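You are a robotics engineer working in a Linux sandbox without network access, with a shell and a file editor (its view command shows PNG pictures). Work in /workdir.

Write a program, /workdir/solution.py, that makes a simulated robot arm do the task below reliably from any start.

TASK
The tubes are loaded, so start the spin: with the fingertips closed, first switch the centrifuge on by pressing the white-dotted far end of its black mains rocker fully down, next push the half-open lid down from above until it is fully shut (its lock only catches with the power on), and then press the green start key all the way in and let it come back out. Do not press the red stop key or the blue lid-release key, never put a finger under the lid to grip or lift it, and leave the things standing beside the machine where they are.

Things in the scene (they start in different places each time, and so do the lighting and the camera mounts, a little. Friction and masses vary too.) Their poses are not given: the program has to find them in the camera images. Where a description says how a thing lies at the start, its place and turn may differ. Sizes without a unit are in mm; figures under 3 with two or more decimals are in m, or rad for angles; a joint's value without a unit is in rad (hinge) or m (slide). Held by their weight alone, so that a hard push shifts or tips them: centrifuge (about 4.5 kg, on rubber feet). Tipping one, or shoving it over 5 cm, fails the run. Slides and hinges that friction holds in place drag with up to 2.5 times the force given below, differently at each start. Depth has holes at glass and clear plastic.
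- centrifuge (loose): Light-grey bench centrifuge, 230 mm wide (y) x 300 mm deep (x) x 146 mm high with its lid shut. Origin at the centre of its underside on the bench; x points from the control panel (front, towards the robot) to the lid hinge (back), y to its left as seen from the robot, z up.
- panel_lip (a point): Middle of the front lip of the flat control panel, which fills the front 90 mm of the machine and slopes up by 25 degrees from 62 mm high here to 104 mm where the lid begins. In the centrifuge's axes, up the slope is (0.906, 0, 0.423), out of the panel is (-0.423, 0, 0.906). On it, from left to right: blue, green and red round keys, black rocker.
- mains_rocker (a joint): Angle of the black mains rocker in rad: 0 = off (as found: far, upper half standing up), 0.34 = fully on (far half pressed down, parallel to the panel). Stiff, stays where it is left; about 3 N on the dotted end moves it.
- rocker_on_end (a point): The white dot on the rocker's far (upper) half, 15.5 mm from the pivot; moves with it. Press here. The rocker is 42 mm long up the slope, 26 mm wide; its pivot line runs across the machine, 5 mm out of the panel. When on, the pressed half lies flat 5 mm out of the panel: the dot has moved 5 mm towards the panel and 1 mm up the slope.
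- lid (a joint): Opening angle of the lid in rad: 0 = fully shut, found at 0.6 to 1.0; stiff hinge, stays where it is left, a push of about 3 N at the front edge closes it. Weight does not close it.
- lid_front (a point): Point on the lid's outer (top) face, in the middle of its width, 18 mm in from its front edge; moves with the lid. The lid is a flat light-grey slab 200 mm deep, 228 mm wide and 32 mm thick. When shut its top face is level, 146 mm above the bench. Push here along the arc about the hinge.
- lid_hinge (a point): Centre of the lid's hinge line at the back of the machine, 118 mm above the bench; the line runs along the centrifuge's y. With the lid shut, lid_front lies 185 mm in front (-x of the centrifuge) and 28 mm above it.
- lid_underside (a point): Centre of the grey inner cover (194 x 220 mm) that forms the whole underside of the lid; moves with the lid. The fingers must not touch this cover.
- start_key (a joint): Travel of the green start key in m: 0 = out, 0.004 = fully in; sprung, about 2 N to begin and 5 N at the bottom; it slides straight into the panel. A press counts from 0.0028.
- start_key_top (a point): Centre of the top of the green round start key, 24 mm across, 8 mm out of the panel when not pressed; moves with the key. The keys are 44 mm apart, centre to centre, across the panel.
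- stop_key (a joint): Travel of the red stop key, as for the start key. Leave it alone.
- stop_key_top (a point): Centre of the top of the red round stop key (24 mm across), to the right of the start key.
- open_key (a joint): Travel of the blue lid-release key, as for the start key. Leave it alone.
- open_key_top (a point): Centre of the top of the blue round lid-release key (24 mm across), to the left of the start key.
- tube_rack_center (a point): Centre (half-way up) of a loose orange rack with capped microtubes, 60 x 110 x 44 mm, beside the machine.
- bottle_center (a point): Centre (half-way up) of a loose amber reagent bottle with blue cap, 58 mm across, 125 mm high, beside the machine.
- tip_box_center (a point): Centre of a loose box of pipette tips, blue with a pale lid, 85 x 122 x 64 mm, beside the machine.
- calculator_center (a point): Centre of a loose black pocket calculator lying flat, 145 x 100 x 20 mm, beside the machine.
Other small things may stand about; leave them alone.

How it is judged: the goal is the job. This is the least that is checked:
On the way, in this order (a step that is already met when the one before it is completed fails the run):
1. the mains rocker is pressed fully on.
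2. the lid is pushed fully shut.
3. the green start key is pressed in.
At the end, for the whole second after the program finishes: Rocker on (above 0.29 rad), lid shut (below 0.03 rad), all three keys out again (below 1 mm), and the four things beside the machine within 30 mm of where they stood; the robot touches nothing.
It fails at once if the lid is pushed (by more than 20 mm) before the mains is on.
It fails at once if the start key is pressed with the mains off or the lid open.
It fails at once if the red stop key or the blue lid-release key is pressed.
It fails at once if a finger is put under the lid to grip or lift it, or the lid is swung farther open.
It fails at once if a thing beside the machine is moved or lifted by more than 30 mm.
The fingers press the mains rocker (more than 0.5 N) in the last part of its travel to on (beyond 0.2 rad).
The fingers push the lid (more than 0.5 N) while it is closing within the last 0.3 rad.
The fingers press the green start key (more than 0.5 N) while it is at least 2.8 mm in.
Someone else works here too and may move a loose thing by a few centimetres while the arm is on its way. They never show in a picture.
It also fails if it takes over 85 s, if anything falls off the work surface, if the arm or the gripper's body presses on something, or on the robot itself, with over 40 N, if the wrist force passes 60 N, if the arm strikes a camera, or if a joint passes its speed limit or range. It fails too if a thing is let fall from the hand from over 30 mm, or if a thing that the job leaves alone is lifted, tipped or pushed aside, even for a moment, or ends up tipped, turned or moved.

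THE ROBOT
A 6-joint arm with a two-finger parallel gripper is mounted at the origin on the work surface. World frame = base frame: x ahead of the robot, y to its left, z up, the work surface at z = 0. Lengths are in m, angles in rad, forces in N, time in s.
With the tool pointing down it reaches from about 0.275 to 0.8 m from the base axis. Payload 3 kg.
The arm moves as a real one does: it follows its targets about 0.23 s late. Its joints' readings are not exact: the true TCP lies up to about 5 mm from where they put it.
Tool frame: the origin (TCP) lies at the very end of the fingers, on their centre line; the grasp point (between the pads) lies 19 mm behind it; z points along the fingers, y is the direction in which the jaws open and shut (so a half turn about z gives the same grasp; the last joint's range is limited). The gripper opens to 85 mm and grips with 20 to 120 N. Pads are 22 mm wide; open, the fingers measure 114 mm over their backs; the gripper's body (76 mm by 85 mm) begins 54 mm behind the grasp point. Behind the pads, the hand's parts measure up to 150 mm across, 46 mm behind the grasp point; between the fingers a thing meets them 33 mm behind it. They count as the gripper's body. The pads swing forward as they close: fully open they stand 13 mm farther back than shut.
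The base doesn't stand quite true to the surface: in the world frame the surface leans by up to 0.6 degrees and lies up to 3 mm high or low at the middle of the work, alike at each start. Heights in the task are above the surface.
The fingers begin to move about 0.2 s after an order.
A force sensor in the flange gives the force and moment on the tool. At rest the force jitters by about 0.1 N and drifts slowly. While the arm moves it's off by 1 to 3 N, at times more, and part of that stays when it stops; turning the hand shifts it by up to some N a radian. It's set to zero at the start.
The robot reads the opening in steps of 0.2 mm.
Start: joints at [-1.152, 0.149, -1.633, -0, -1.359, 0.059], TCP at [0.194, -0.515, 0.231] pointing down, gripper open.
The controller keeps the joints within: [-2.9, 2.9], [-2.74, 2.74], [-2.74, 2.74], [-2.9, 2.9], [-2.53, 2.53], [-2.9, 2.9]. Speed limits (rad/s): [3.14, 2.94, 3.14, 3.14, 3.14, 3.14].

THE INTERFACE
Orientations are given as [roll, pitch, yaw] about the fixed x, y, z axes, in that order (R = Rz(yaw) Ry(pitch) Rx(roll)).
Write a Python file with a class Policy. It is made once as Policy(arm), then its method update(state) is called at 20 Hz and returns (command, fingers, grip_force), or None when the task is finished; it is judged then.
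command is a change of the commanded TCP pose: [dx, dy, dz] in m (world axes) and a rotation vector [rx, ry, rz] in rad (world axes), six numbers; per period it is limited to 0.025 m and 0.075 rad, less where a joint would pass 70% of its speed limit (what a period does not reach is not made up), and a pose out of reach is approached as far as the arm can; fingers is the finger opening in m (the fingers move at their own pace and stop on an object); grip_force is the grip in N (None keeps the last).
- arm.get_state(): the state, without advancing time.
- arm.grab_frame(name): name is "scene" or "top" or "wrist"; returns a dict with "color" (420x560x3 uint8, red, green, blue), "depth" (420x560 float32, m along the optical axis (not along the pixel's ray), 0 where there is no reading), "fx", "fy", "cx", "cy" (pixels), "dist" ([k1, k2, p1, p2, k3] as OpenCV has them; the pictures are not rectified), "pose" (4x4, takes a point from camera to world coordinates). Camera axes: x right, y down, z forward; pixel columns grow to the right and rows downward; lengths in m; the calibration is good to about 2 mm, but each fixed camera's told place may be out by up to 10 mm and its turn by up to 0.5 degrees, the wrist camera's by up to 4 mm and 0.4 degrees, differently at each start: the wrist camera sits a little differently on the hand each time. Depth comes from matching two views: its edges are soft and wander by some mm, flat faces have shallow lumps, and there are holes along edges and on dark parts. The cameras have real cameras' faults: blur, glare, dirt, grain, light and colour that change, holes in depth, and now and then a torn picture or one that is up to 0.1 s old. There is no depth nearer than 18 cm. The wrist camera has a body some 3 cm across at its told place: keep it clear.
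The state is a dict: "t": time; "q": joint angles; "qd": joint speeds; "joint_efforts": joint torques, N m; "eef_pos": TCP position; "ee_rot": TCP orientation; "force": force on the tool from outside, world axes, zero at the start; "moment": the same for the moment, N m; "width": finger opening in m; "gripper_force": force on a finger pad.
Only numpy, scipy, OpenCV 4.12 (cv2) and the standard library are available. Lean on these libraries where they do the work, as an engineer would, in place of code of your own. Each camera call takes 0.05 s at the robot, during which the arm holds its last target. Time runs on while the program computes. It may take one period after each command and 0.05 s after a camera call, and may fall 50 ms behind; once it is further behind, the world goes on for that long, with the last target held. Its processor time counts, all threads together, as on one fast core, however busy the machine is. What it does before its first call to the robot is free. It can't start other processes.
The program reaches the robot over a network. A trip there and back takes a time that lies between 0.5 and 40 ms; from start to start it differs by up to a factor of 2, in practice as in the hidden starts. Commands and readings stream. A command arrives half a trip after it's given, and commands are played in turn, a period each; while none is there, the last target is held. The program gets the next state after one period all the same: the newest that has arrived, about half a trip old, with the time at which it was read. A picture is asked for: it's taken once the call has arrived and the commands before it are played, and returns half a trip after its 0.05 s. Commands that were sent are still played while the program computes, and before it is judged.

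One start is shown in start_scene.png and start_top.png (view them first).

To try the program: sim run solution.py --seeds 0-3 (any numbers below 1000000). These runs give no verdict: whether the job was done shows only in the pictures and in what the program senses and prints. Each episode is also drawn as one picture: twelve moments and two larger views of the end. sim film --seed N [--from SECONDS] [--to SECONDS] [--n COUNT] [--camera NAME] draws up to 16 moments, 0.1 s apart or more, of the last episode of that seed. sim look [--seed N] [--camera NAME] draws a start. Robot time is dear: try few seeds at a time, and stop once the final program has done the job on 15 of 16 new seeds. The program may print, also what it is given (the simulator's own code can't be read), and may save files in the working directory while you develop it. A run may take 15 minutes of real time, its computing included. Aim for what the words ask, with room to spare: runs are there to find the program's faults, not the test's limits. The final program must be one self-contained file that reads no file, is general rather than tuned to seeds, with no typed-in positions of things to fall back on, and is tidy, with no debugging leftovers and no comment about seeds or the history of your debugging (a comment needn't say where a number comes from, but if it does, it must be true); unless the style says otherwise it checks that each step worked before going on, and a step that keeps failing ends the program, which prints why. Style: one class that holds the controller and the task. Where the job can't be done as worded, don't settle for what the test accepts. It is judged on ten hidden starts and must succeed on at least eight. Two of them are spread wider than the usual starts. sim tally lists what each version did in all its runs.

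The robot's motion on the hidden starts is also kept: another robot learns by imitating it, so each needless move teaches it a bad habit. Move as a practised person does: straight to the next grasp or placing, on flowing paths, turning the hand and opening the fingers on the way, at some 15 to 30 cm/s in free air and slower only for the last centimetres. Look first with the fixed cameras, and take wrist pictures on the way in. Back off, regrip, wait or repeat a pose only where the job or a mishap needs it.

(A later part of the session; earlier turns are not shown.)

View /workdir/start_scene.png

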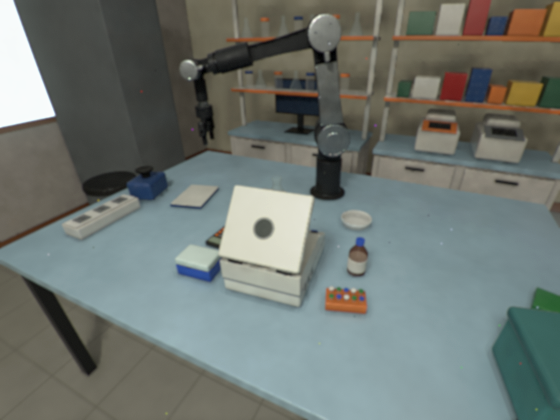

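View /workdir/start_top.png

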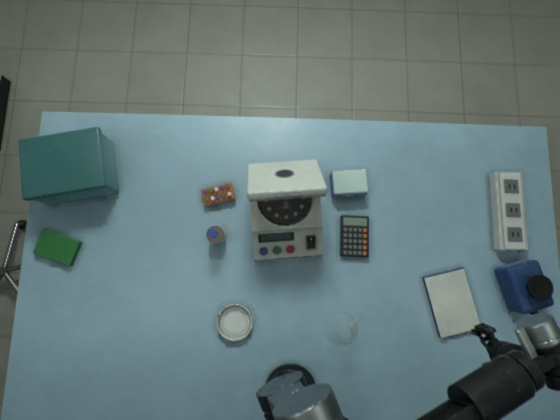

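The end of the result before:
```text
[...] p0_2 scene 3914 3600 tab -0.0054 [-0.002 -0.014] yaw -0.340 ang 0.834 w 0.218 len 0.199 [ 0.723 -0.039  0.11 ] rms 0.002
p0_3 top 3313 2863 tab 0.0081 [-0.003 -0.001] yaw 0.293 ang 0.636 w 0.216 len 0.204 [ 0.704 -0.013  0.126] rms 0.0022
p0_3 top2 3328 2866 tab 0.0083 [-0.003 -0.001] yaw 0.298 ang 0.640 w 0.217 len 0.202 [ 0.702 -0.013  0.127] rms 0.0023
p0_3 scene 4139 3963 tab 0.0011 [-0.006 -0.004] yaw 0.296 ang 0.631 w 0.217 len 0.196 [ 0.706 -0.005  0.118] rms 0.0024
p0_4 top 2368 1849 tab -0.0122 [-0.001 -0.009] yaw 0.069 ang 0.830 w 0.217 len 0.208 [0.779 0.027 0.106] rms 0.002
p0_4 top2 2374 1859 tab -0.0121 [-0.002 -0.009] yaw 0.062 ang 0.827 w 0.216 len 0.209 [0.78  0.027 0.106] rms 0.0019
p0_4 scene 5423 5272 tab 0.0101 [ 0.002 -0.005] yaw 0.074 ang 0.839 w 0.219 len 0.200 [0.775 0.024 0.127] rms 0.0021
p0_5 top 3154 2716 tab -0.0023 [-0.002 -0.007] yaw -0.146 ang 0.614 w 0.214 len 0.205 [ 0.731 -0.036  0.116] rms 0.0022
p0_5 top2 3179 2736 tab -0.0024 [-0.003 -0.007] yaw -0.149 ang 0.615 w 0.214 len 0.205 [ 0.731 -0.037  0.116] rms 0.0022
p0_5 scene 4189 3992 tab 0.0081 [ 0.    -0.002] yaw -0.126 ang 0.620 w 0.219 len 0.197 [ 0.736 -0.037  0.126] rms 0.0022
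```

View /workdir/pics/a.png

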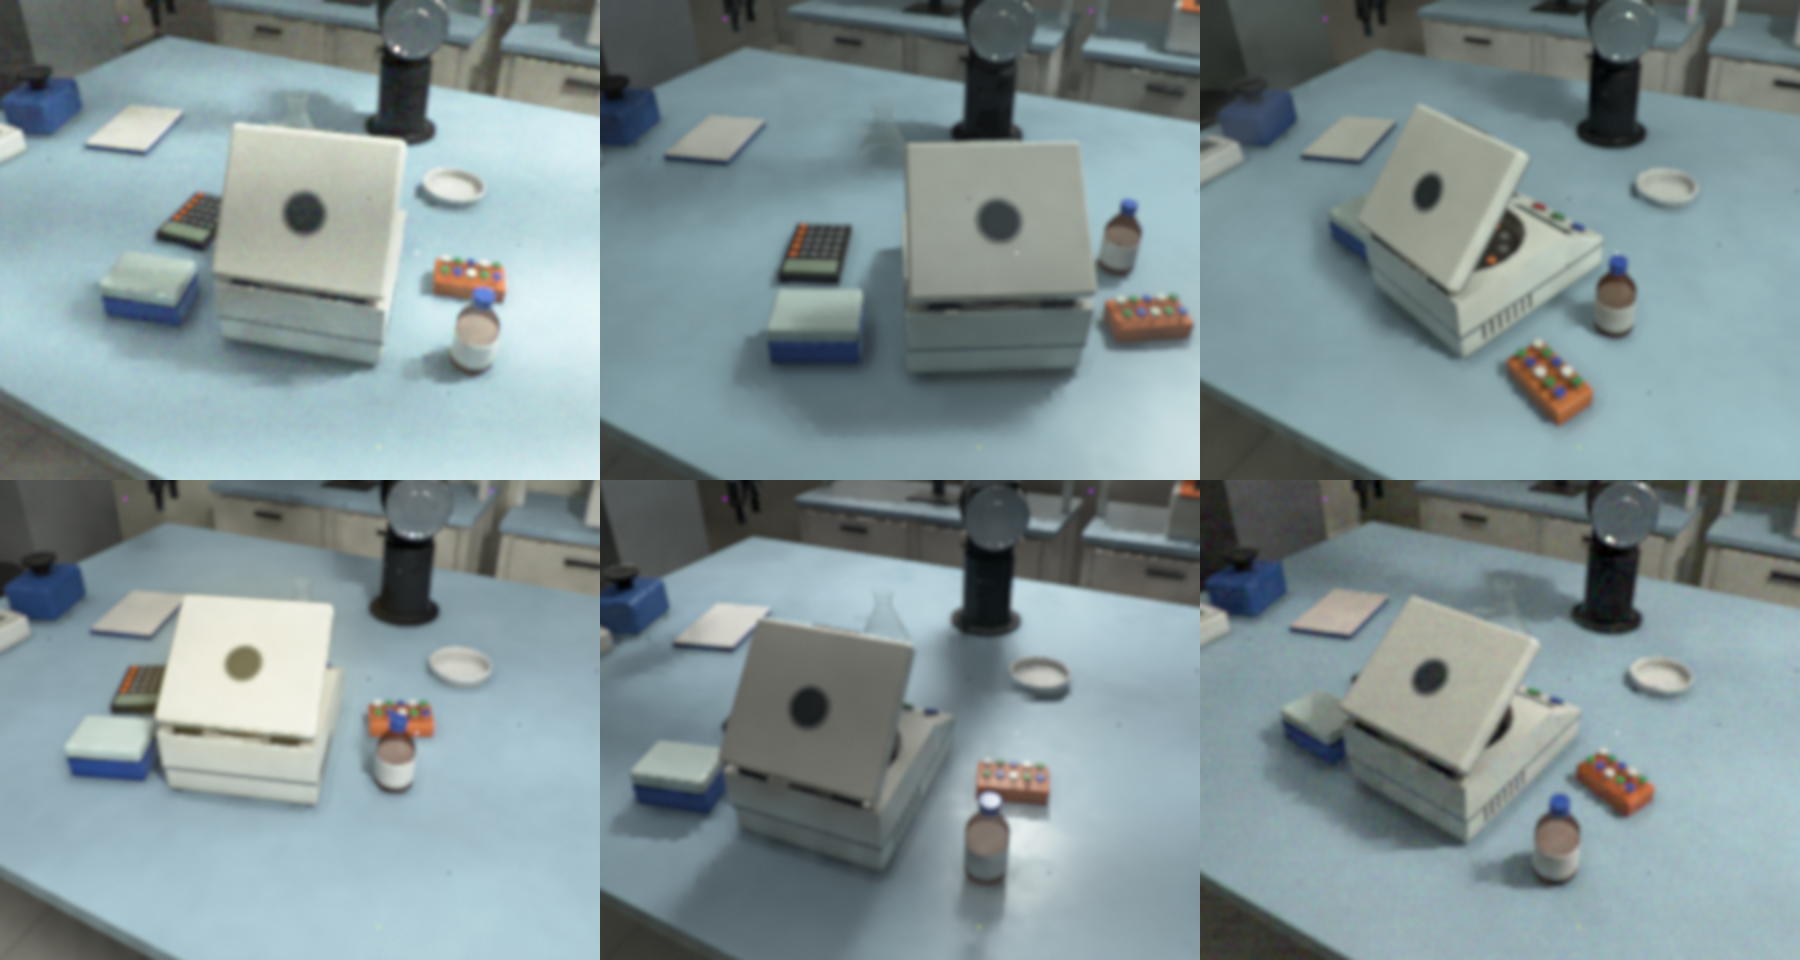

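```bash
cd /workdir; cat > dev/probe1.py <<'E'
import numpy as np, pickle, time, os, cv2
from scipy.spatial.transform import Rotation as R
def cloud(f):
    v,u=np.mgrid[:420:2,:560:2]
    K=np.array([[f['fx'],0,f['cx']],[0,f['fy'],f['cy']],[0,0,1]])
    n=cv2.undistortPoints(np.stack([u,v],-1).reshape(-1,1,2).astype(np.float32),K,f['dist']).reshape(210,280,2)
    p=np.dstack([n,np.ones((210,280))])*f['depth'][::2,::2,None]
    return p@f['pose'][:3,:3].T+f['pose'][:3,3]
def plane(P,tol):
    rng=np.random.default_rng(0)
    T=P[rng.integers(len(P),size=(60,3))]
    N=np.cross(T[:,1]-T[:,0],T[:,2]-T[:,0]);N/=np.linalg.norm(N,axis=1)[:,None]+1e-12
    D=np.abs(P@N.T-(N*T[:,0]).sum(1))<tol
    m=D[:,D.sum(0).argmax()]
    for _ in range(3):
        c=P[m].mean(0);n=np.linalg.svd(P[m]-c,full_matrices=False)[2][2]
        m=np.abs((P-c)@n)<tol
    return c,n*np.sign(n[2]),m
def lid(f):
        P=cloud(f);ok=(f['depth'][::2,::2]>0)&(P[...,0]>0.3)&(P[...,0]<0.95)&(abs(P[...,1])<0.45)
        c0,n0,_=plane(P[ok&(abs(P[...,2])<0.03)][::7],0.008)
        H=(P-c0)@n0
        m=ok&(H>0.16)&(H<0.34)
        n,lab,st,_=cv2.connectedComponentsWithStats(m.astype(np.uint8));k=1+st[1:,4].argmax()
        Q=P[lab==k];c,nn,i=plane(Q,0.006)
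        yaw=np.arctan2(nn[1],nn[0]);ang=np.arccos(nn@n0)
        ey=np.array([-np.sin(yaw),np.cos(yaw),0]);up=np.cross(nn,ey)
        lo,hi=np.percentile(Q[i]@ey,[1,99])
        hinge=c-0.028*nn; hinge=hinge-up*((hinge-c0)@n0-0.118)/(up@n0); hinge+=ey*((lo+hi)/2-hinge@ey)
        return np.r_[hinge[:2],yaw,ang]
class Policy:
    def __init__(s, arm):
        s.arm=arm;s.g=s.run();s.log=[];s.fr=[]
    def update(s, st):
        s.st=st
        c=next(s.g,None)
        if c is None: 
            pickle.dump((s.e,s.log,s.fr),open('/workdir/dev/p1_%.3f.pkl'%s.e[2],'wb'));return None
        s.log.append((st,s.p.copy(),s.r.as_rotvec()))
        return c,0.0,60
    def go(s,p,r,T,shots=()):
        p0,r0=s.p,s.r;n=int(T*20)
        for i in range(1,n+1):
            u=i/n;u=u*u*(3-2*u)
            q=p0+(p-p0)*u;rr=R.from_rotvec((r*r0.inv()).as_rotvec()*u)*r0
            c=np.r_[q-s.p,(rr*s.r.inv()).as_rotvec()];s.p,s.r=q,rr
            if i in shots: s.fr.append((s.arm.grab_frame('wrist'),s.st,s.arm.get_state()))
            yield c
    def run(s):
        s.e=e=(lid(s.arm.grab_frame('top'))+lid(s.arm.grab_frame('scene')))/2
        print(e)
        s.p=s.st['eef_pos'].copy();s.r=R.from_euler('xyz',s.st['ee_rot'])
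        Z=R.from_euler('z',e[2]);o=np.r_[e[:2],0]-Z.apply([.143,0,0])
        n=np.array([-.423,0,.906]);dot=np.array([-.1,-.08,.095])
        r=Z*R.from_euler('xyz',[np.pi,-np.radians(25),0])
        yield from s.go(o+Z.apply(dot+.13*n),r,3,(48,56))
        yield from s.go(s.p,r,.7,(14,))
        yield from s.go(o+Z.apply(dot+.06*n),r,1,(10,20))
        yield from s.go(s.p,r,.7,(14,))
        yield from s.go(o+Z.apply(np.array([-.13,.035,.08])+.09*n),r,1.2)
        yield from s.go(s.p,r,.7,(14,))
        s.fr.append((s.arm.grab_frame('scene'),s.st,s.st))
E
sim run dev/probe1.py --seeds 1-4; cat > dev/v2.py <<'E'
import pickle,glob,cv2,numpy as np
rows=[]
for p in sorted(glob.glob('dev/p1_*')):
    e,log,fr=pickle.load(open(p,'rb'))
    z=fr[2][0]['depth'];z=cv2.applyColorMap(np.clip((z-.18)/0.2*255,0,255).astype(np.uint8),cv2.COLORMAP_TURBO)
    rows.append(np.hstack([fr[i][0]['color'][...,::-1] for i in (2,5,6)]+[z]))
cv2.imwrite('pics/a.png',np.vstack(rows))
for st,p,r in log[::2]: print(round(st['t'],3),p.round(4),((st['eef_pos']-p)*1e3).round(1),st['force'].round(1),st['q'].round(2),st['width'])
E
python3 dev/v2.py
```

View /workdir/pics/a.png

```text
seed 1: ran (9.36 s)
  peaks (forces smoothed over 0.04 s; joint_speed as a share of its limit): {'wrist_N': 0.69, 'joint_speed': 0.22}
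  printed:
    [0.67473079 0.2451249  0.46266322 0.72055236]
seed 2: ran (9.39 s)
  peaks (forces smoothed over 0.04 s; joint_speed as a share of its limit): {'wrist_N': 0.63, 'joint_speed': 0.26}
  printed:
    [ 0.72793443 -0.04354112 -0.34231013  0.83500627]
seed 3: ran (9.27 s)
  peaks (forces smoothed over 0.04 s; joint_speed as a share of its limit): {'wrist_N': 0.48, 'joint_speed': 0.16}
  printed:
    [ 0.704754   -0.0089887   0.2961478   0.63334354]
seed 4: ran (9.36 s)
  peaks (forces smoothed over 0.04 s; joint_speed as a share of its limit): {'wrist_N': 0.57, 'joint_speed': 0.18}
  printed:
    [0.7767645  0.02511262 0.07023958 0.83489305]
seed 1 drawn, picture: /workdir/pics/film_10_1.png
seed 2 drawn, picture: /workdir/pics/film_10_2.png
seed 3 drawn, picture: /workdir/pics/film_10_3.png
seed 4 drawn, picture: /workdir/pics/film_10_4.png
4 run
0.0 [ 0.1938 -0.5141  0.2307] [-0.2 -0.5  0. ] [0. 0. 0.] [-1.15  0.15 -1.63  0.   -1.36  0.06] 0.085436
0.233 [ 0.1954 -0.5105  0.2306] [-1.8 -4.   0.1] [ 0.1 -0.2  0.1] [-1.15  0.15 -1.63  0.   -1.36  0.06] 0.085436
0.333 [ 0.1985 -0.5036  0.2304] [ -4.9 -10.9   0.4] [ 0.1 -0.3 -0.3] [-1.15  0.15 -1.63  0.   -1.36  0.06] 0.085436
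0.433 [ 0.203  -0.4936  0.2301] [ -9.7 -20.4   0.6] [ 0.   0.  -0.1] [-1.15  0.15 -1.63  0.   -1.36  0.06] 0.076532
0.533 [ 0.2088 -0.4808  0.2297] [-15.3 -29.2   0.6] [-1.   0.1  0.3] [-1.15  0.14 -1.65  0.   -1.36  0.05] 0.062752
0.633 [ 0.2157 -0.4654  0.2292] [-18.3 -37.2   0.9] [-0.3  0.5 -0.6] [-1.14  0.12 -1.67  0.01 -1.35  0.03] 0.0477
0.733 [ 0.2237 -0.4477  0.2286] [-20.9 -44.5   1.6] [-0.6  0.5 -0.9] [-1.13  0.09 -1.69  0.01 -1.34  0.01] 0.032224
0.833 [ 0.2327 -0.4278  0.2279] [-23.6 -51.5   2.2] [0.1 0.1 0.5] [-1.11  0.06 -1.73  0.02 -1.33 -0.01] 0.016112
0.933 [ 0.2425 -0.4061  0.2272] [-26.4 -58.1   2.5] [-0.6  0.6 -0.3] [-1.09  0.03 -1.76  0.03 -1.32 -0.04] 0.0012720000000000001
1.033 [ 0.253  -0.3828  0.2265] [-29.  -64.    2.8] [ 0.2 -0.2  1.3] [-1.07 -0.01 -1.81  0.04 -1.31 -0.07] 0.0
1.133 [ 0.2641 -0.3582  0.2257] [-31.2 -69.2   3. ] [-0.1  0.9  0.3] [-1.04 -0.06 -1.85  0.06 -1.3  -0.1 ] 0.0
1.233 [ 0.2757 -0.3324  0.2249] [-33.1 -73.6   3.2] [ 0.2  1.5 -0. ] [-1.01 -0.11 -1.89  0.07 -1.29 -0.14] 0.0
1.333 [ 0.2877 -0.3057  0.224 ] [-34.6 -77.3   3.4] [1.4 1.  1.2] [-0.97 -0.16 -1.94  0.09 -1.28 -0.17] 0.0
1.433 [ 0.3    -0.2785  0.2231] [-35.8 -80.2   3.6] [ 2.4  2.7 -0.7] [-0.93 -0.21 -1.99  0.1  -1.27 -0.21] 0.0
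1.533 [ 0.3124 -0.2509  0.2222] [-36.6 -82.5   3.7] [0.5 2.9 1. ] [-0.89 -0.26 -2.03  0.12 -1.26 -0.24] 0.0
1.633 [ 0.3249 -0.2231  0.2213] [-37.1 -84.    3.7] [0.3 3.2 0.2] [-0.84 -0.31 -2.07  0.13 -1.25 -0.28] 0.0
1.733 [ 0.3374 -0.1955  0.2204] [-37.3 -84.7   3.8] [0.7 3.4 0.6] [-0.78 -0.35 -2.11  0.15 -1.24 -0.3 ] 0.0
1.833 [ 0.3497 -0.1683  0.2195] [-37.1 -84.8   3.7] [0.7 3.  1.9] [-0.72 -0.4  -2.15  0.16 -1.23 -0.33] 0.0
1.933 [ 0.3617 -0.1416  0.2187] [-36.6 -84.1   3.7] [2.  3.6 0.2] [-0.66 -0.44 -2.18  0.17 -1.22 -0.35] 0.0
2.033 [ 0.3733 -0.1159  0.2178] [-35.8 -82.6   3.6] [0.9 4.3 1. ] [-0.59 -0.47 -2.21  0.18 -1.2  -0.37] 0.0
2.133 [ 0.3844 -0.0912  0.217 ] [-34.7 -80.4   3.6] [-0.6  5.3  0.8] [-0.52 -0.5  -2.23  0.19 -1.19 -0.38] 0.0
2.233 [ 0.3949 -0.0679  0.2163] [-33.2 -77.4   3.5] [2.1 4.2 0.6] [-0.45 -0.52 -2.25  0.19 -1.17 -0.4 ] 0.0
2.333 [ 0.4047 -0.0462  0.2156] [-31.5 -73.6   3.3] [0.8 4.3 1.5] [-0.38 -0.53 -2.26  0.2  -1.15 -0.41] 0.0
2.433 [ 0.4136 -0.0263  0.2149] [-29.4 -69.    3.2] [-0.5  4.1  1.1] [-0.31 -0.54 -2.27  0.2  -1.12 -0.42] 0.0
2.617 [ 0.4216 -0.0086  0.2144] [-19.  -45.9   4.2] [1.2 6.  2.3] [-0.2  -0.54 -2.28  0.21 -1.08 -0.44] 0.0
2.717 [0.4286 0.0068 0.2139] [-19.3 -45.6   5.9] [-0.   5.   1.5] [-0.16 -0.54 -2.28  0.21 -1.06 -0.45] 0.0
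2.817 [0.4344 0.0196 0.2135] [-19.4 -44.4   5.5] [-0.9  4.8  2.1] [-0.12 -0.54 -2.28  0.21 -1.05 -0.46] 0.0
2.917 [0.4389 0.0296 0.2131] [-18.5 -39.6   3.5] [-0.8  5.   1.1] [-0.08 -0.52 -2.28  0.21 -1.03 -0.47] 0.0
3.092 [0.442  0.0365 0.2129] [-13.4 -23.2  -0.3] [-1.1  6.4 -0. ] [-0.03 -0.5  -2.27  0.21 -1.   -0.49] 0.0
3.192 [0.4436 0.0401 0.2128] [ -9.9 -17.7   0.4] [-0.5  5.4  0.8] [-0.01 -0.49 -2.26  0.21 -0.99 -0.5 ] 0.0
3.292 [0.4438 0.0405 0.2128] [ -6.  -11.4   0.7] [-0.3  6.3  1.1] [ 0.01 -0.48 -2.26  0.21 -0.98 -0.5 ] 0.0
3.392 [0.4438 0.0405 0.2128] [-3.1 -6.   0.5] [-0.8  5.6  1.5] [ 0.02 -0.47 -2.25  0.21 -0.97 -0.51] 0.0
3.492 [0.4438 0.0405 0.2128] [-1.6 -2.9  0.3] [-0.4  5.8  0.7] [ 0.03 -0.47 -2.25  0.22 -0.97 -0.51] 0.0
3.592 [0.4438 0.0405 0.2128] [-0.8 -1.4  0.3] [-0.3  6.4  0.8] [ 0.03 -0.46 -2.25  0.22 -0.97 -0.51] 0.0
3.692 [0.4438 0.0405 0.2128] [-0.3 -0.8  0.4] [-0.9  5.7  0.9] [ 0.03 -0.46 -2.25  0.22 -0.96 -0.52] 0.0
3.792 [0.4438 0.0405 0.2128] [-0.1 -0.5  0.5] [-0.8  6.5  0.6] [ 0.03 -0.46 -2.25  0.22 -0.96 -0.52] 0.0
3.892 [0.4438 0.0405 0.2128] [-0.  -0.4  0.5] [-0.8  6.2  0.9] [ 0.03 -0.46 -2.25  0.22 -0.96 -0.52] 0.0
4.067 [0.444  0.0406 0.2123] [-0.2 -0.4  1. ] [-0.6  6.6  1. ] [ 0.03 -0.46 -2.25  0.22 -0.96 -0.52] 0.0
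4.167 [0.4454 0.0413 0.2089] [-1.5 -1.1  4.4] [-1.4  6.4  0.6] [ 0.03 -0.46 -2.25  0.22 -0.96 -0.52] 0.0
4.267 [0.4479 0.0426 0.2029] [-3.9 -2.3 10.3] [-1.3  6.2  1.1] [ 0.04 -0.46 -2.25  0.22 -0.96 -0.52] 0.0
4.367 [0.4512 0.0443 0.1949] [-6.1 -3.6 17.4] [-1.5  5.9  1.6] [ 0.04 -0.46 -2.25  0.22 -0.96 -0.52] 0.0
4.467 [0.455  0.0462 0.1858] [-7.4 -4.7 24.1] [-1.3  5.8  1.5] [ 0.04 -0.45 -2.25  0.22 -0.95 -0.52] 0.0
4.642 [0.459  0.0481 0.1763] [-5.  -4.2 24.3] [-0.3  5.6  2.4] [ 0.04 -0.42 -2.25  0.22 -0.92 -0.52] 0.0
4.742 [0.4628 0.05   0.1672] [-7.8 -4.9 25.2] [-0.2  6.   1.6] [ 0.05 -0.41 -2.26  0.22 -0.9  -0.52] 0.0
4.842 [0.4661 0.0517 0.1593] [-9.1 -5.2 25.9] [-0.6  5.8  2.1] [ 0.05 -0.39 -2.26  0.22 -0.88 -0.52] 0.0
4.942 [0.4687 0.0529 0.1532] [-8.4 -4.9 23.8] [-0.1  5.9  2. ] [ 0.06 -0.37 -2.26  0.22 -0.86 -0.52] 0.0
5.042 [0.4701 0.0537 0.1498] [-6.9 -3.9 18.6] [-1.3  6.6  2. ] [ 0.06 -0.35 -2.27  0.23 -0.84 -0.52] 0.0
5.217 [0.4703 0.0537 0.1494] [-2.7 -1.6  7. ] [-0.6  6.6  1.5] [ 0.07 -0.32 -2.27  0.23 -0.8  -0.52] 0.0
5.317 [0.4703 0.0537 0.1494] [-1.4 -0.9  3.4] [-0.9  6.1  2.3] [ 0.07 -0.31 -2.27  0.23 -0.79 -0.52] 0.0
5.417 [0.4703 0.0537 0.1494] [-0.6 -0.5  1.9] [-0.7  5.7  1.7] [ 0.07 -0.31 -2.27  0.23 -0.79 -0.52] 0.0
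5.517 [0.4703 0.0537 0.1494] [-0.1 -0.4  1.3] [-0.9  5.5  2.1] [ 0.07 -0.31 -2.27  0.23 -0.79 -0.53] 0.0
5.617 [0.4703 0.0537 0.1494] [ 0.  -0.3  1. ] [-1.3  5.9  1.9] [ 0.07 -0.31 -2.27  0.23 -0.78 -0.53] 0.0
5.717 [0.4703 0.0537 0.1494] [ 0.1 -0.3  0.9] [-1.4  5.9  1.8] [ 0.07 -0.31 -2.27  0.23 -0.78 -0.53] 0.0
5.817 [0.4703 0.0537 0.1494] [ 0.1 -0.3  0.7] [-1.2  5.7  1.7] [ 0.07 -0.31 -2.27  0.23 -0.78 -0.53] 0.0
5.992 [0.4698 0.0542 0.1494] [ 0.6 -0.7  0.6] [-2.   5.8  1.8] [ 0.07 -0.3  -2.27  0.23 -0.78 -0.53] 0.0
6.092 [0.4664 0.0574 0.1499] [ 3.9 -3.8  0.1] [-1.4  5.9  1.8] [ 0.07 -0.3  -2.27  0.23 -0.78 -0.53] 0.0
6.192 [0.4602 0.0632 0.1507] [ 9.8 -9.3 -1.1] [-1.3  5.8  1.7] [ 0.07 -0.3  -2.27  0.23 -0.78 -0.53] 0.0
6.292 [0.4519 0.071  0.1519] [ 16.  -15.1  -4.4] [-0.7  6.1  1.2] [ 0.08 -0.31 -2.27  0.23 -0.78 -0.52] 0.0
6.392 [0.4419 0.0803 0.1532] [ 22.  -20.1  -6.2] [-1.1  6.1  1.7] [ 0.09 -0.32 -2.28  0.23 -0.78 -0.5 ] 0.0
6.492 [0.4311 0.0904 0.1547] [ 28.  -25.4  -5.3] [0.  4.9 1. ] [ 0.11 -0.34 -2.3   0.21 -0.78 -0.47] 0.0
6.592 [0.4199 0.1009 0.1562] [ 32.  -28.2  -4.3] [-0.4  5.4  1.4] [ 0.13 -0.37 -2.32  0.2  -0.79 -0.44] 0.0
6.692 [0.4091 0.1111 0.1577] [ 33.3 -29.3  -4.4] [-1.1  5.3  2.3] [ 0.16 -0.4  -2.34  0.18 -0.79 -0.4 ] 0.0
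6.792 [0.3991 0.1204 0.159 ] [ 32.8 -28.8  -4.3] [-0.4  5.8  0.5] [ 0.2  -0.44 -2.36  0.16 -0.8  -0.35] 0.0
6.892 [0.3908 0.1282 0.1602] [ 30.5 -26.6  -3.9] [-0.9  5.1  1.2] [ 0.24 -0.48 -2.38  0.13 -0.81 -0.29] 0.0
6.992 [0.3846 0.134  0.161 ] [ 26.3 -22.6  -3.3] [-0.4  5.8  1.3] [ 0.28 -0.51 -2.41  0.11 -0.82 -0.24] 0.0
7.092 [0.3812 0.1372 0.1615] [ 20.2 -16.8  -2.3] [-1.   6.3  1.5] [ 0.32 -0.54 -2.42  0.09 -0.82 -0.18] 0.0
7.192 [0.3807 0.1376 0.1615] [12.7 -9.7 -1.2] [-1.2  6.   1.5] [ 0.36 -0.57 -2.44  0.07 -0.83 -0.14] 0.0
7.292 [0.3807 0.1376 0.1615] [ 6.9 -4.2 -0.3] [-1.   5.4  1.6] [ 0.38 -0.59 -2.45  0.05 -0.84 -0.11] 0.0
7.392 [0.3807 0.1376 0.1615] [ 3.2 -1.5  0.2] [-1.1  5.4  1.4] [ 0.4  -0.6  -2.45  0.04 -0.84 -0.09] 0.0
7.492 [0.3807 0.1376 0.1615] [ 1.6 -0.5  0.5] [-1.2  6.2  1.4] [ 0.4  -0.6  -2.46  0.04 -0.85 -0.08] 0.0
7.592 [0.3807 0.1376 0.1615] [ 0.9 -0.3  0.5] [-1.   5.9  1.4] [ 0.41 -0.6  -2.46  0.03 -0.85 -0.07] 0.0
7.692 [0.3807 0.1376 0.1615] [ 0.5 -0.3  0.4] [-0.7  5.8  1.2] [ 0.41 -0.6  -2.46  0.03 -0.85 -0.07] 0.0
7.792 [0.3807 0.1376 0.1615] [ 0.3 -0.3  0.5] [-0.5  5.7  1.7] [ 0.41 -0.6  -2.46  0.03 -0.85 -0.07] 0.0
```

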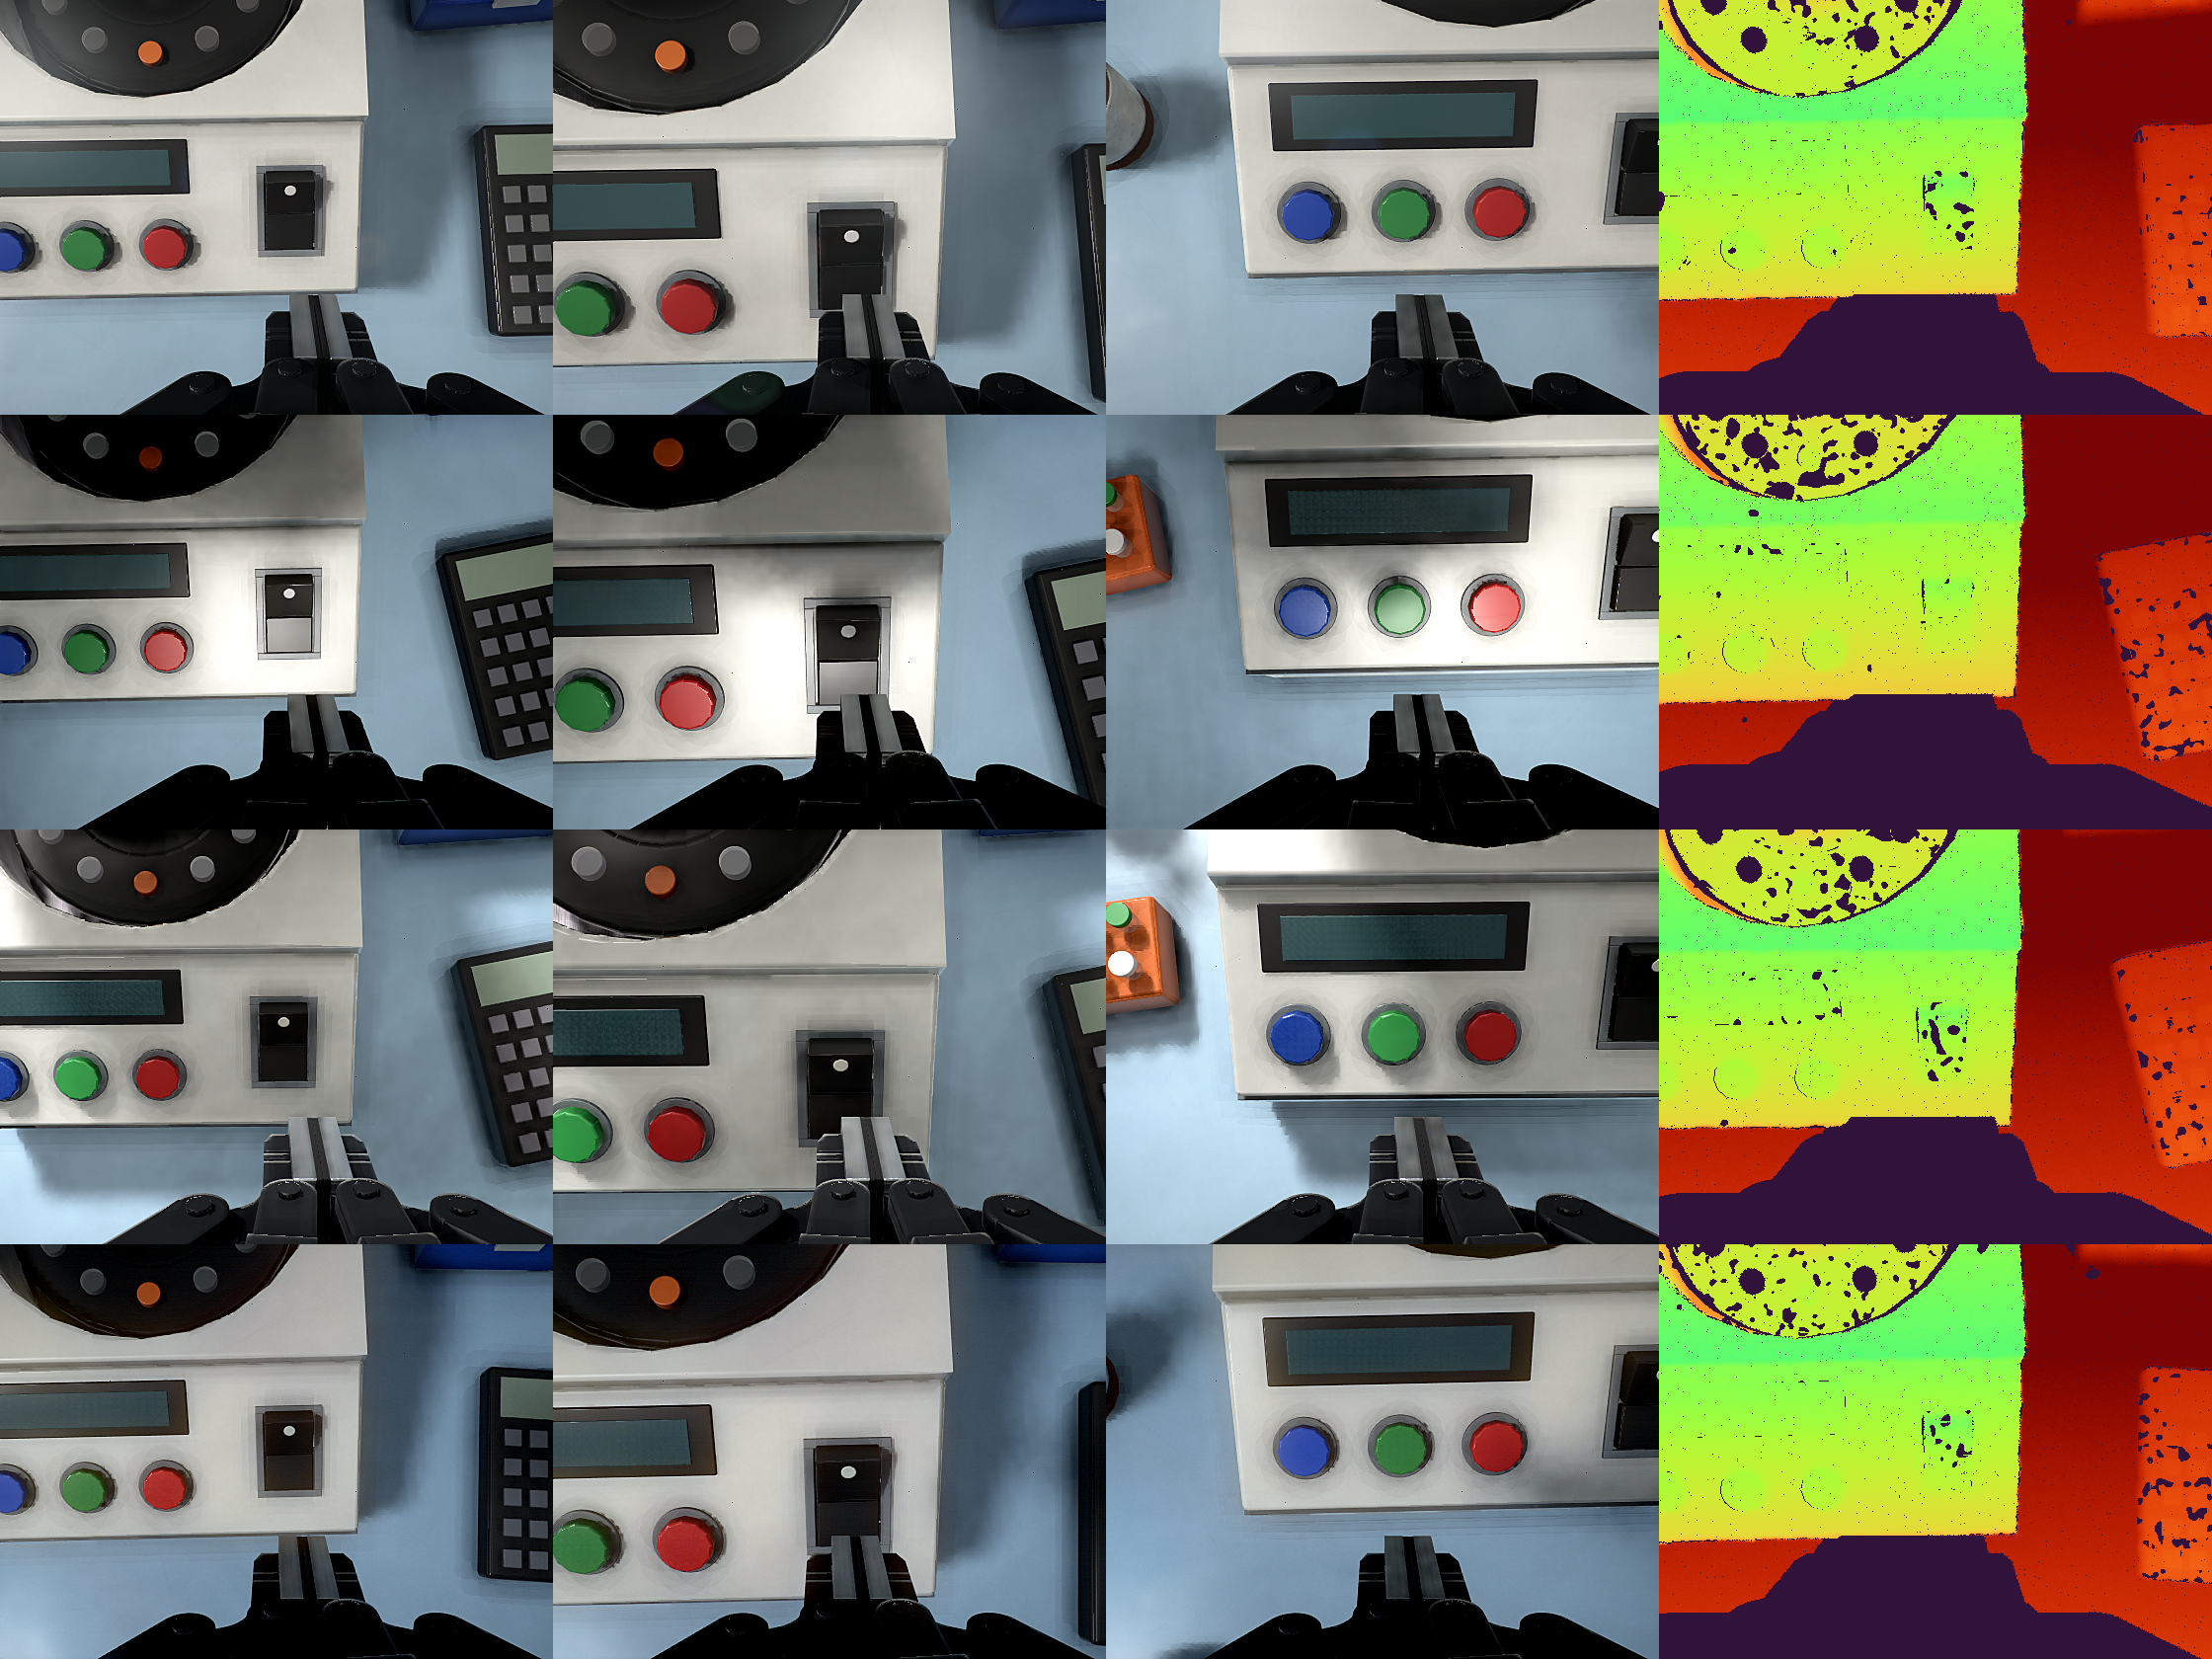

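```bash
cd /workdir; cat > dev/v3.py <<'E'
import pickle,glob,cv2,numpy as np
exec(open('dev/probe1.py').read().split('class Policy')[0])
U=np.array([.9063,0,.4226]);N=np.array([-.4226,0,.9063]);LIP=np.array([-.15,0,.062])
rows=[]
for p in sorted(glob.glob('dev/p1_*')):
    e,log,fr=pickle.load(open(p,'rb'))
    Z=R.from_euler('z',e[2]);o=np.r_[e[:2],0]-Z.apply([.143,0,0])
    B=Z.as_matrix()@np.c_[U,[0,1,0],N];O=o+Z.apply(LIP)
    row=[]
    for i,(f,st,st2) in enumerate(fr[:7]):
        P=(cloud(f)-O)@B;m=(f['depth'][::2,::2]>0)&(P[...,0]>.01)&(P[...,0]<.09)&(abs(P[...,1])<.1)&(abs(P[...,2])<.025)
        if m.sum()<200: print('few');continue
        c,n,k=plane(P[m],.0015)
        out=[]
        K=np.array([[f['fx'],0,f['cx']],[0,f['fy'],f['cy']],[0,0,1]])
        img=f['color'].astype(np.float32)+8;r,g,b=img.transpose(2,0,1)
        C=(f['pose'][:3,3]-O)@B
        def hit(uv,h):
            d=B.T@f['pose'][:3,:3]@np.r_[cv2.undistortPoints(np.array([[uv]],np.float32),K,f['dist']).ravel(),1]
            return C+d*(c[2]+h-C[2])/d[2]
        for nm,M in(('b',b/np.maximum(r,g)>1.5),('g',g/np.maximum(r,b)>1.15),('r',r/np.maximum(g,b)>1.3)):
            n_,lab,s,ce=cv2.connectedComponentsWithStats(M.astype(np.uint8))
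            for j in range(1,n_):
                q=hit(ce[j],.005)
                if s[j,4]>600 and 0<q[0]<.06 and abs(q[1])<.11: out.append((nm,(q[:2]*1e3).round(1).tolist()))
        n_,lab,s,ce=cv2.connectedComponentsWithStats((g>100).astype(np.uint8))
        for j in range(1,n_):
            q=hit(ce[j],.0102)
            if 40<s[j,4]<300 and .03<q[0]<.09 and -.11<q[1]<-.05: out.append(('d',(q[:2]*1e3).round(1).tolist(),int(s[j,4])))
        print(i,'h %.1f'%(c[2]*1e3),n[:2].round(3),out,'posediff',(np.linalg.norm(f['pose'][:3,3]-st2['eef_pos'])).round(4))
        if i in(2,6):
            s_,y_=np.meshgrid(np.arange(.12,-.02,-.00025),np.arange(.13,-.13,-.00025),indexing='ij')
            W=np.stack([s_,y_,0*s_+c[2]],-1)@B.T+O
            Pc=(W-f['pose'][:3,3])@f['pose'][:3,:3]
            mp=(Pc[...,:2]/Pc[...,2:]*f['fx']+[f['cx'],f['cy']]).astype(np.float32)
            im=cv2.remap(f['color'][...,::-1],mp,None,1)
            for x in range(0,1040,40): im[::4,x]=(0,0,255)
            for x in range(0,560,40): im[x,::4]=(0,0,255)
            im[480]=(0,255,255);im[:,520]=(0,255,255)
            row.append(im)
    rows.append(np.hstack(row));print()
cv2.imwrite('pics/a.png',np.vstack(rows[::2]))
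E
python3 dev/v3.py
```

View /workdir/pics/a.png

View /workdir/pics/film_10_1.png

```text
0 h 2.6 [-0.009 -0.006] [('d', [66.6, -79.4], 117)] posediff 0.1612
1 h 3.4 [-0.024 -0.02 ] [('g', [33.3, 32.8]), ('r', [34.0, -11.2]), ('d', [67.2, -79.3], 102)] posediff 0.1606
2 h 3.8 [-0.029 -0.02 ] [('b', [32.7, 73.3]), ('g', [33.5, 33.2]), ('r', [34.3, -10.8]), ('d', [67.5, -79.1], 96)] posediff 0.1601
3 h 3.9 [-0.032 -0.017] [('b', [34.3, 74.7]), ('g', [35.2, 33.2]), ('r', [36.0, -10.5]), ('d', [68.9, -78.2], 96)] posediff 0.1632
4 h 3.6 [-0.033 -0.027] [('g', [34.6, 31.7]), ('r', [35.3, -11.7]), ('d', [68.1, -79.2], 134)] posediff 0.1643
5 h 3.5 [-0.032 -0.029] [('g', [33.5, 33.0]), ('r', [34.4, -11.0]), ('d', [67.4, -79.3], 150)] posediff 0.1605
6 h 3.8 [-0.027 -0.018] [('b', [32.6, 78.3]), ('g', [33.4, 34.3]), ('r', [34.2, -9.4])] posediff 0.1605

0 h -2.1 [-0.012 -0.005] [('d', [72.9, -76.4], 117)] posediff 0.1604
1 h -1.4 [-0.031 -0.011] [('g', [39.4, 34.6]), ('r', [40.2, -9.4]), ('d', [73.8, -77.6], 101)] posediff 0.1617
2 h -1.4 [-0.032 -0.012] [('b', [39.0, 75.7]), ('g', [40.0, 34.7]), ('r', [40.8, -9.4]), ('d', [74.1, -78.0], 96)] posediff 0.1605
3 h -1.1 [-0.038 -0.011] [('b', [39.0, 72.7]), ('g', [40.0, 34.6]), ('r', [40.8, -9.5]), ('d', [74.1, -78.0], 100)] posediff 0.1639
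4 h -1.2 [-0.033 -0.014] [('g', [39.9, 34.5]), ('r', [40.7, -9.6]), ('d', [73.9, -78.2], 134)] posediff 0.1639
5 h -1.2 [-0.034 -0.018] [('g', [39.9, 34.4]), ('r', [40.8, -9.7]), ('d', [85.9, -91.7], 107), ('d', [73.9, -78.2], 145)] posediff 0.1605
6 h -1.3 [-0.034 -0.013] [('b', [40.8, 81.9]), ('g', [41.4, 36.0]), ('r', [42.4, -8.0]), ('d', [75.2, -75.1], 70)] posediff 0.1605

0 h 3.9 [-0.013 -0.002] [('r', [34.7, -5.4]), ('d', [68.1, -73.3], 106)] posediff 0.1603
1 h 4.1 [-0.026 -0.005] [('g', [34.8, 38.0]), ('r', [35.1, -6.0]), ('d', [68.1, -74.5], 100)] posediff 0.16
2 h 4.4 [-0.034 -0.005] [('b', [34.8, 75.9]), ('g', [35.3, 37.8]), ('r', [35.5, -6.1]), ('d', [68.0, -74.9], 88), ('d', [33.1, -62.9], 77)] posediff 0.1605
3 h 4.4 [-0.033 -0.009] [('g', [35.2, 37.8]), ('r', [35.4, -6.1]), ('d', [68.0, -74.9], 99)] posediff 0.1639
4 h 4.4 [-0.032 -0.011] [('g', [35.1, 37.9]), ('r', [35.3, -6.2]), ('d', [67.8, -75.0], 137)] posediff 0.1637
5 h 4.4 [-0.032 -0.012] [('g', [35.2, 36.3]), ('r', [35.4, -6.3]), ('d', [67.7, -75.0], 145)] posediff 0.1605
6 h 4.6 [-0.035 -0.007] [('b', [36.5, 83.0]), ('g', [36.8, 39.0]), ('r', [37.1, -5.0]), ('d', [69.4, -73.0], 71), ('d', [35.4, -65.9], 62)] posediff 0.1605

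0 h 4.0 [-0.012 -0.002] [('d', [71.5, -75.5], 123)] posediff 0.1599
1 h 4.6 [-0.028 -0.01 ] [('g', [36.0, 35.0]), ('r', [37.5, -10.0]), ('d', [71.4, -77.1], 103)] posediff 0.1613
2 h 4.7 [-0.031 -0.011] [('b', [34.5, 74.9]), ('g', [36.4, 34.4]), ('r', [37.9, -10.1]), ('d', [71.2, -77.9], 92)] posediff 0.1605
3 h 4.8 [-0.033 -0.013] [('g', [36.4, 34.2]), ('r', [37.8, -10.1]), ('d', [71.3, -77.9], 98)] posediff 0.163
4 h 4.8 [-0.039 -0.019] [('g', [36.6, 34.0]), ('r', [37.8, -10.4]), ('d', [71.2, -78.0], 135)] posediff 0.1638
5 h 4.7 [-0.039 -0.021] [('g', [36.8, 33.6]), ('r', [37.9, -10.6]), ('d', [71.1, -78.0], 149), ('d', [37.8, -93.4], 62)] posediff 0.1605
6 h 4.9 [-0.04  -0.012] [('b', [36.7, 80.1]), ('g', [38.0, 36.1]), ('r', [39.2, -7.6]), ('d', [66.9, -54.9], 218)] posediff 0.1605
```

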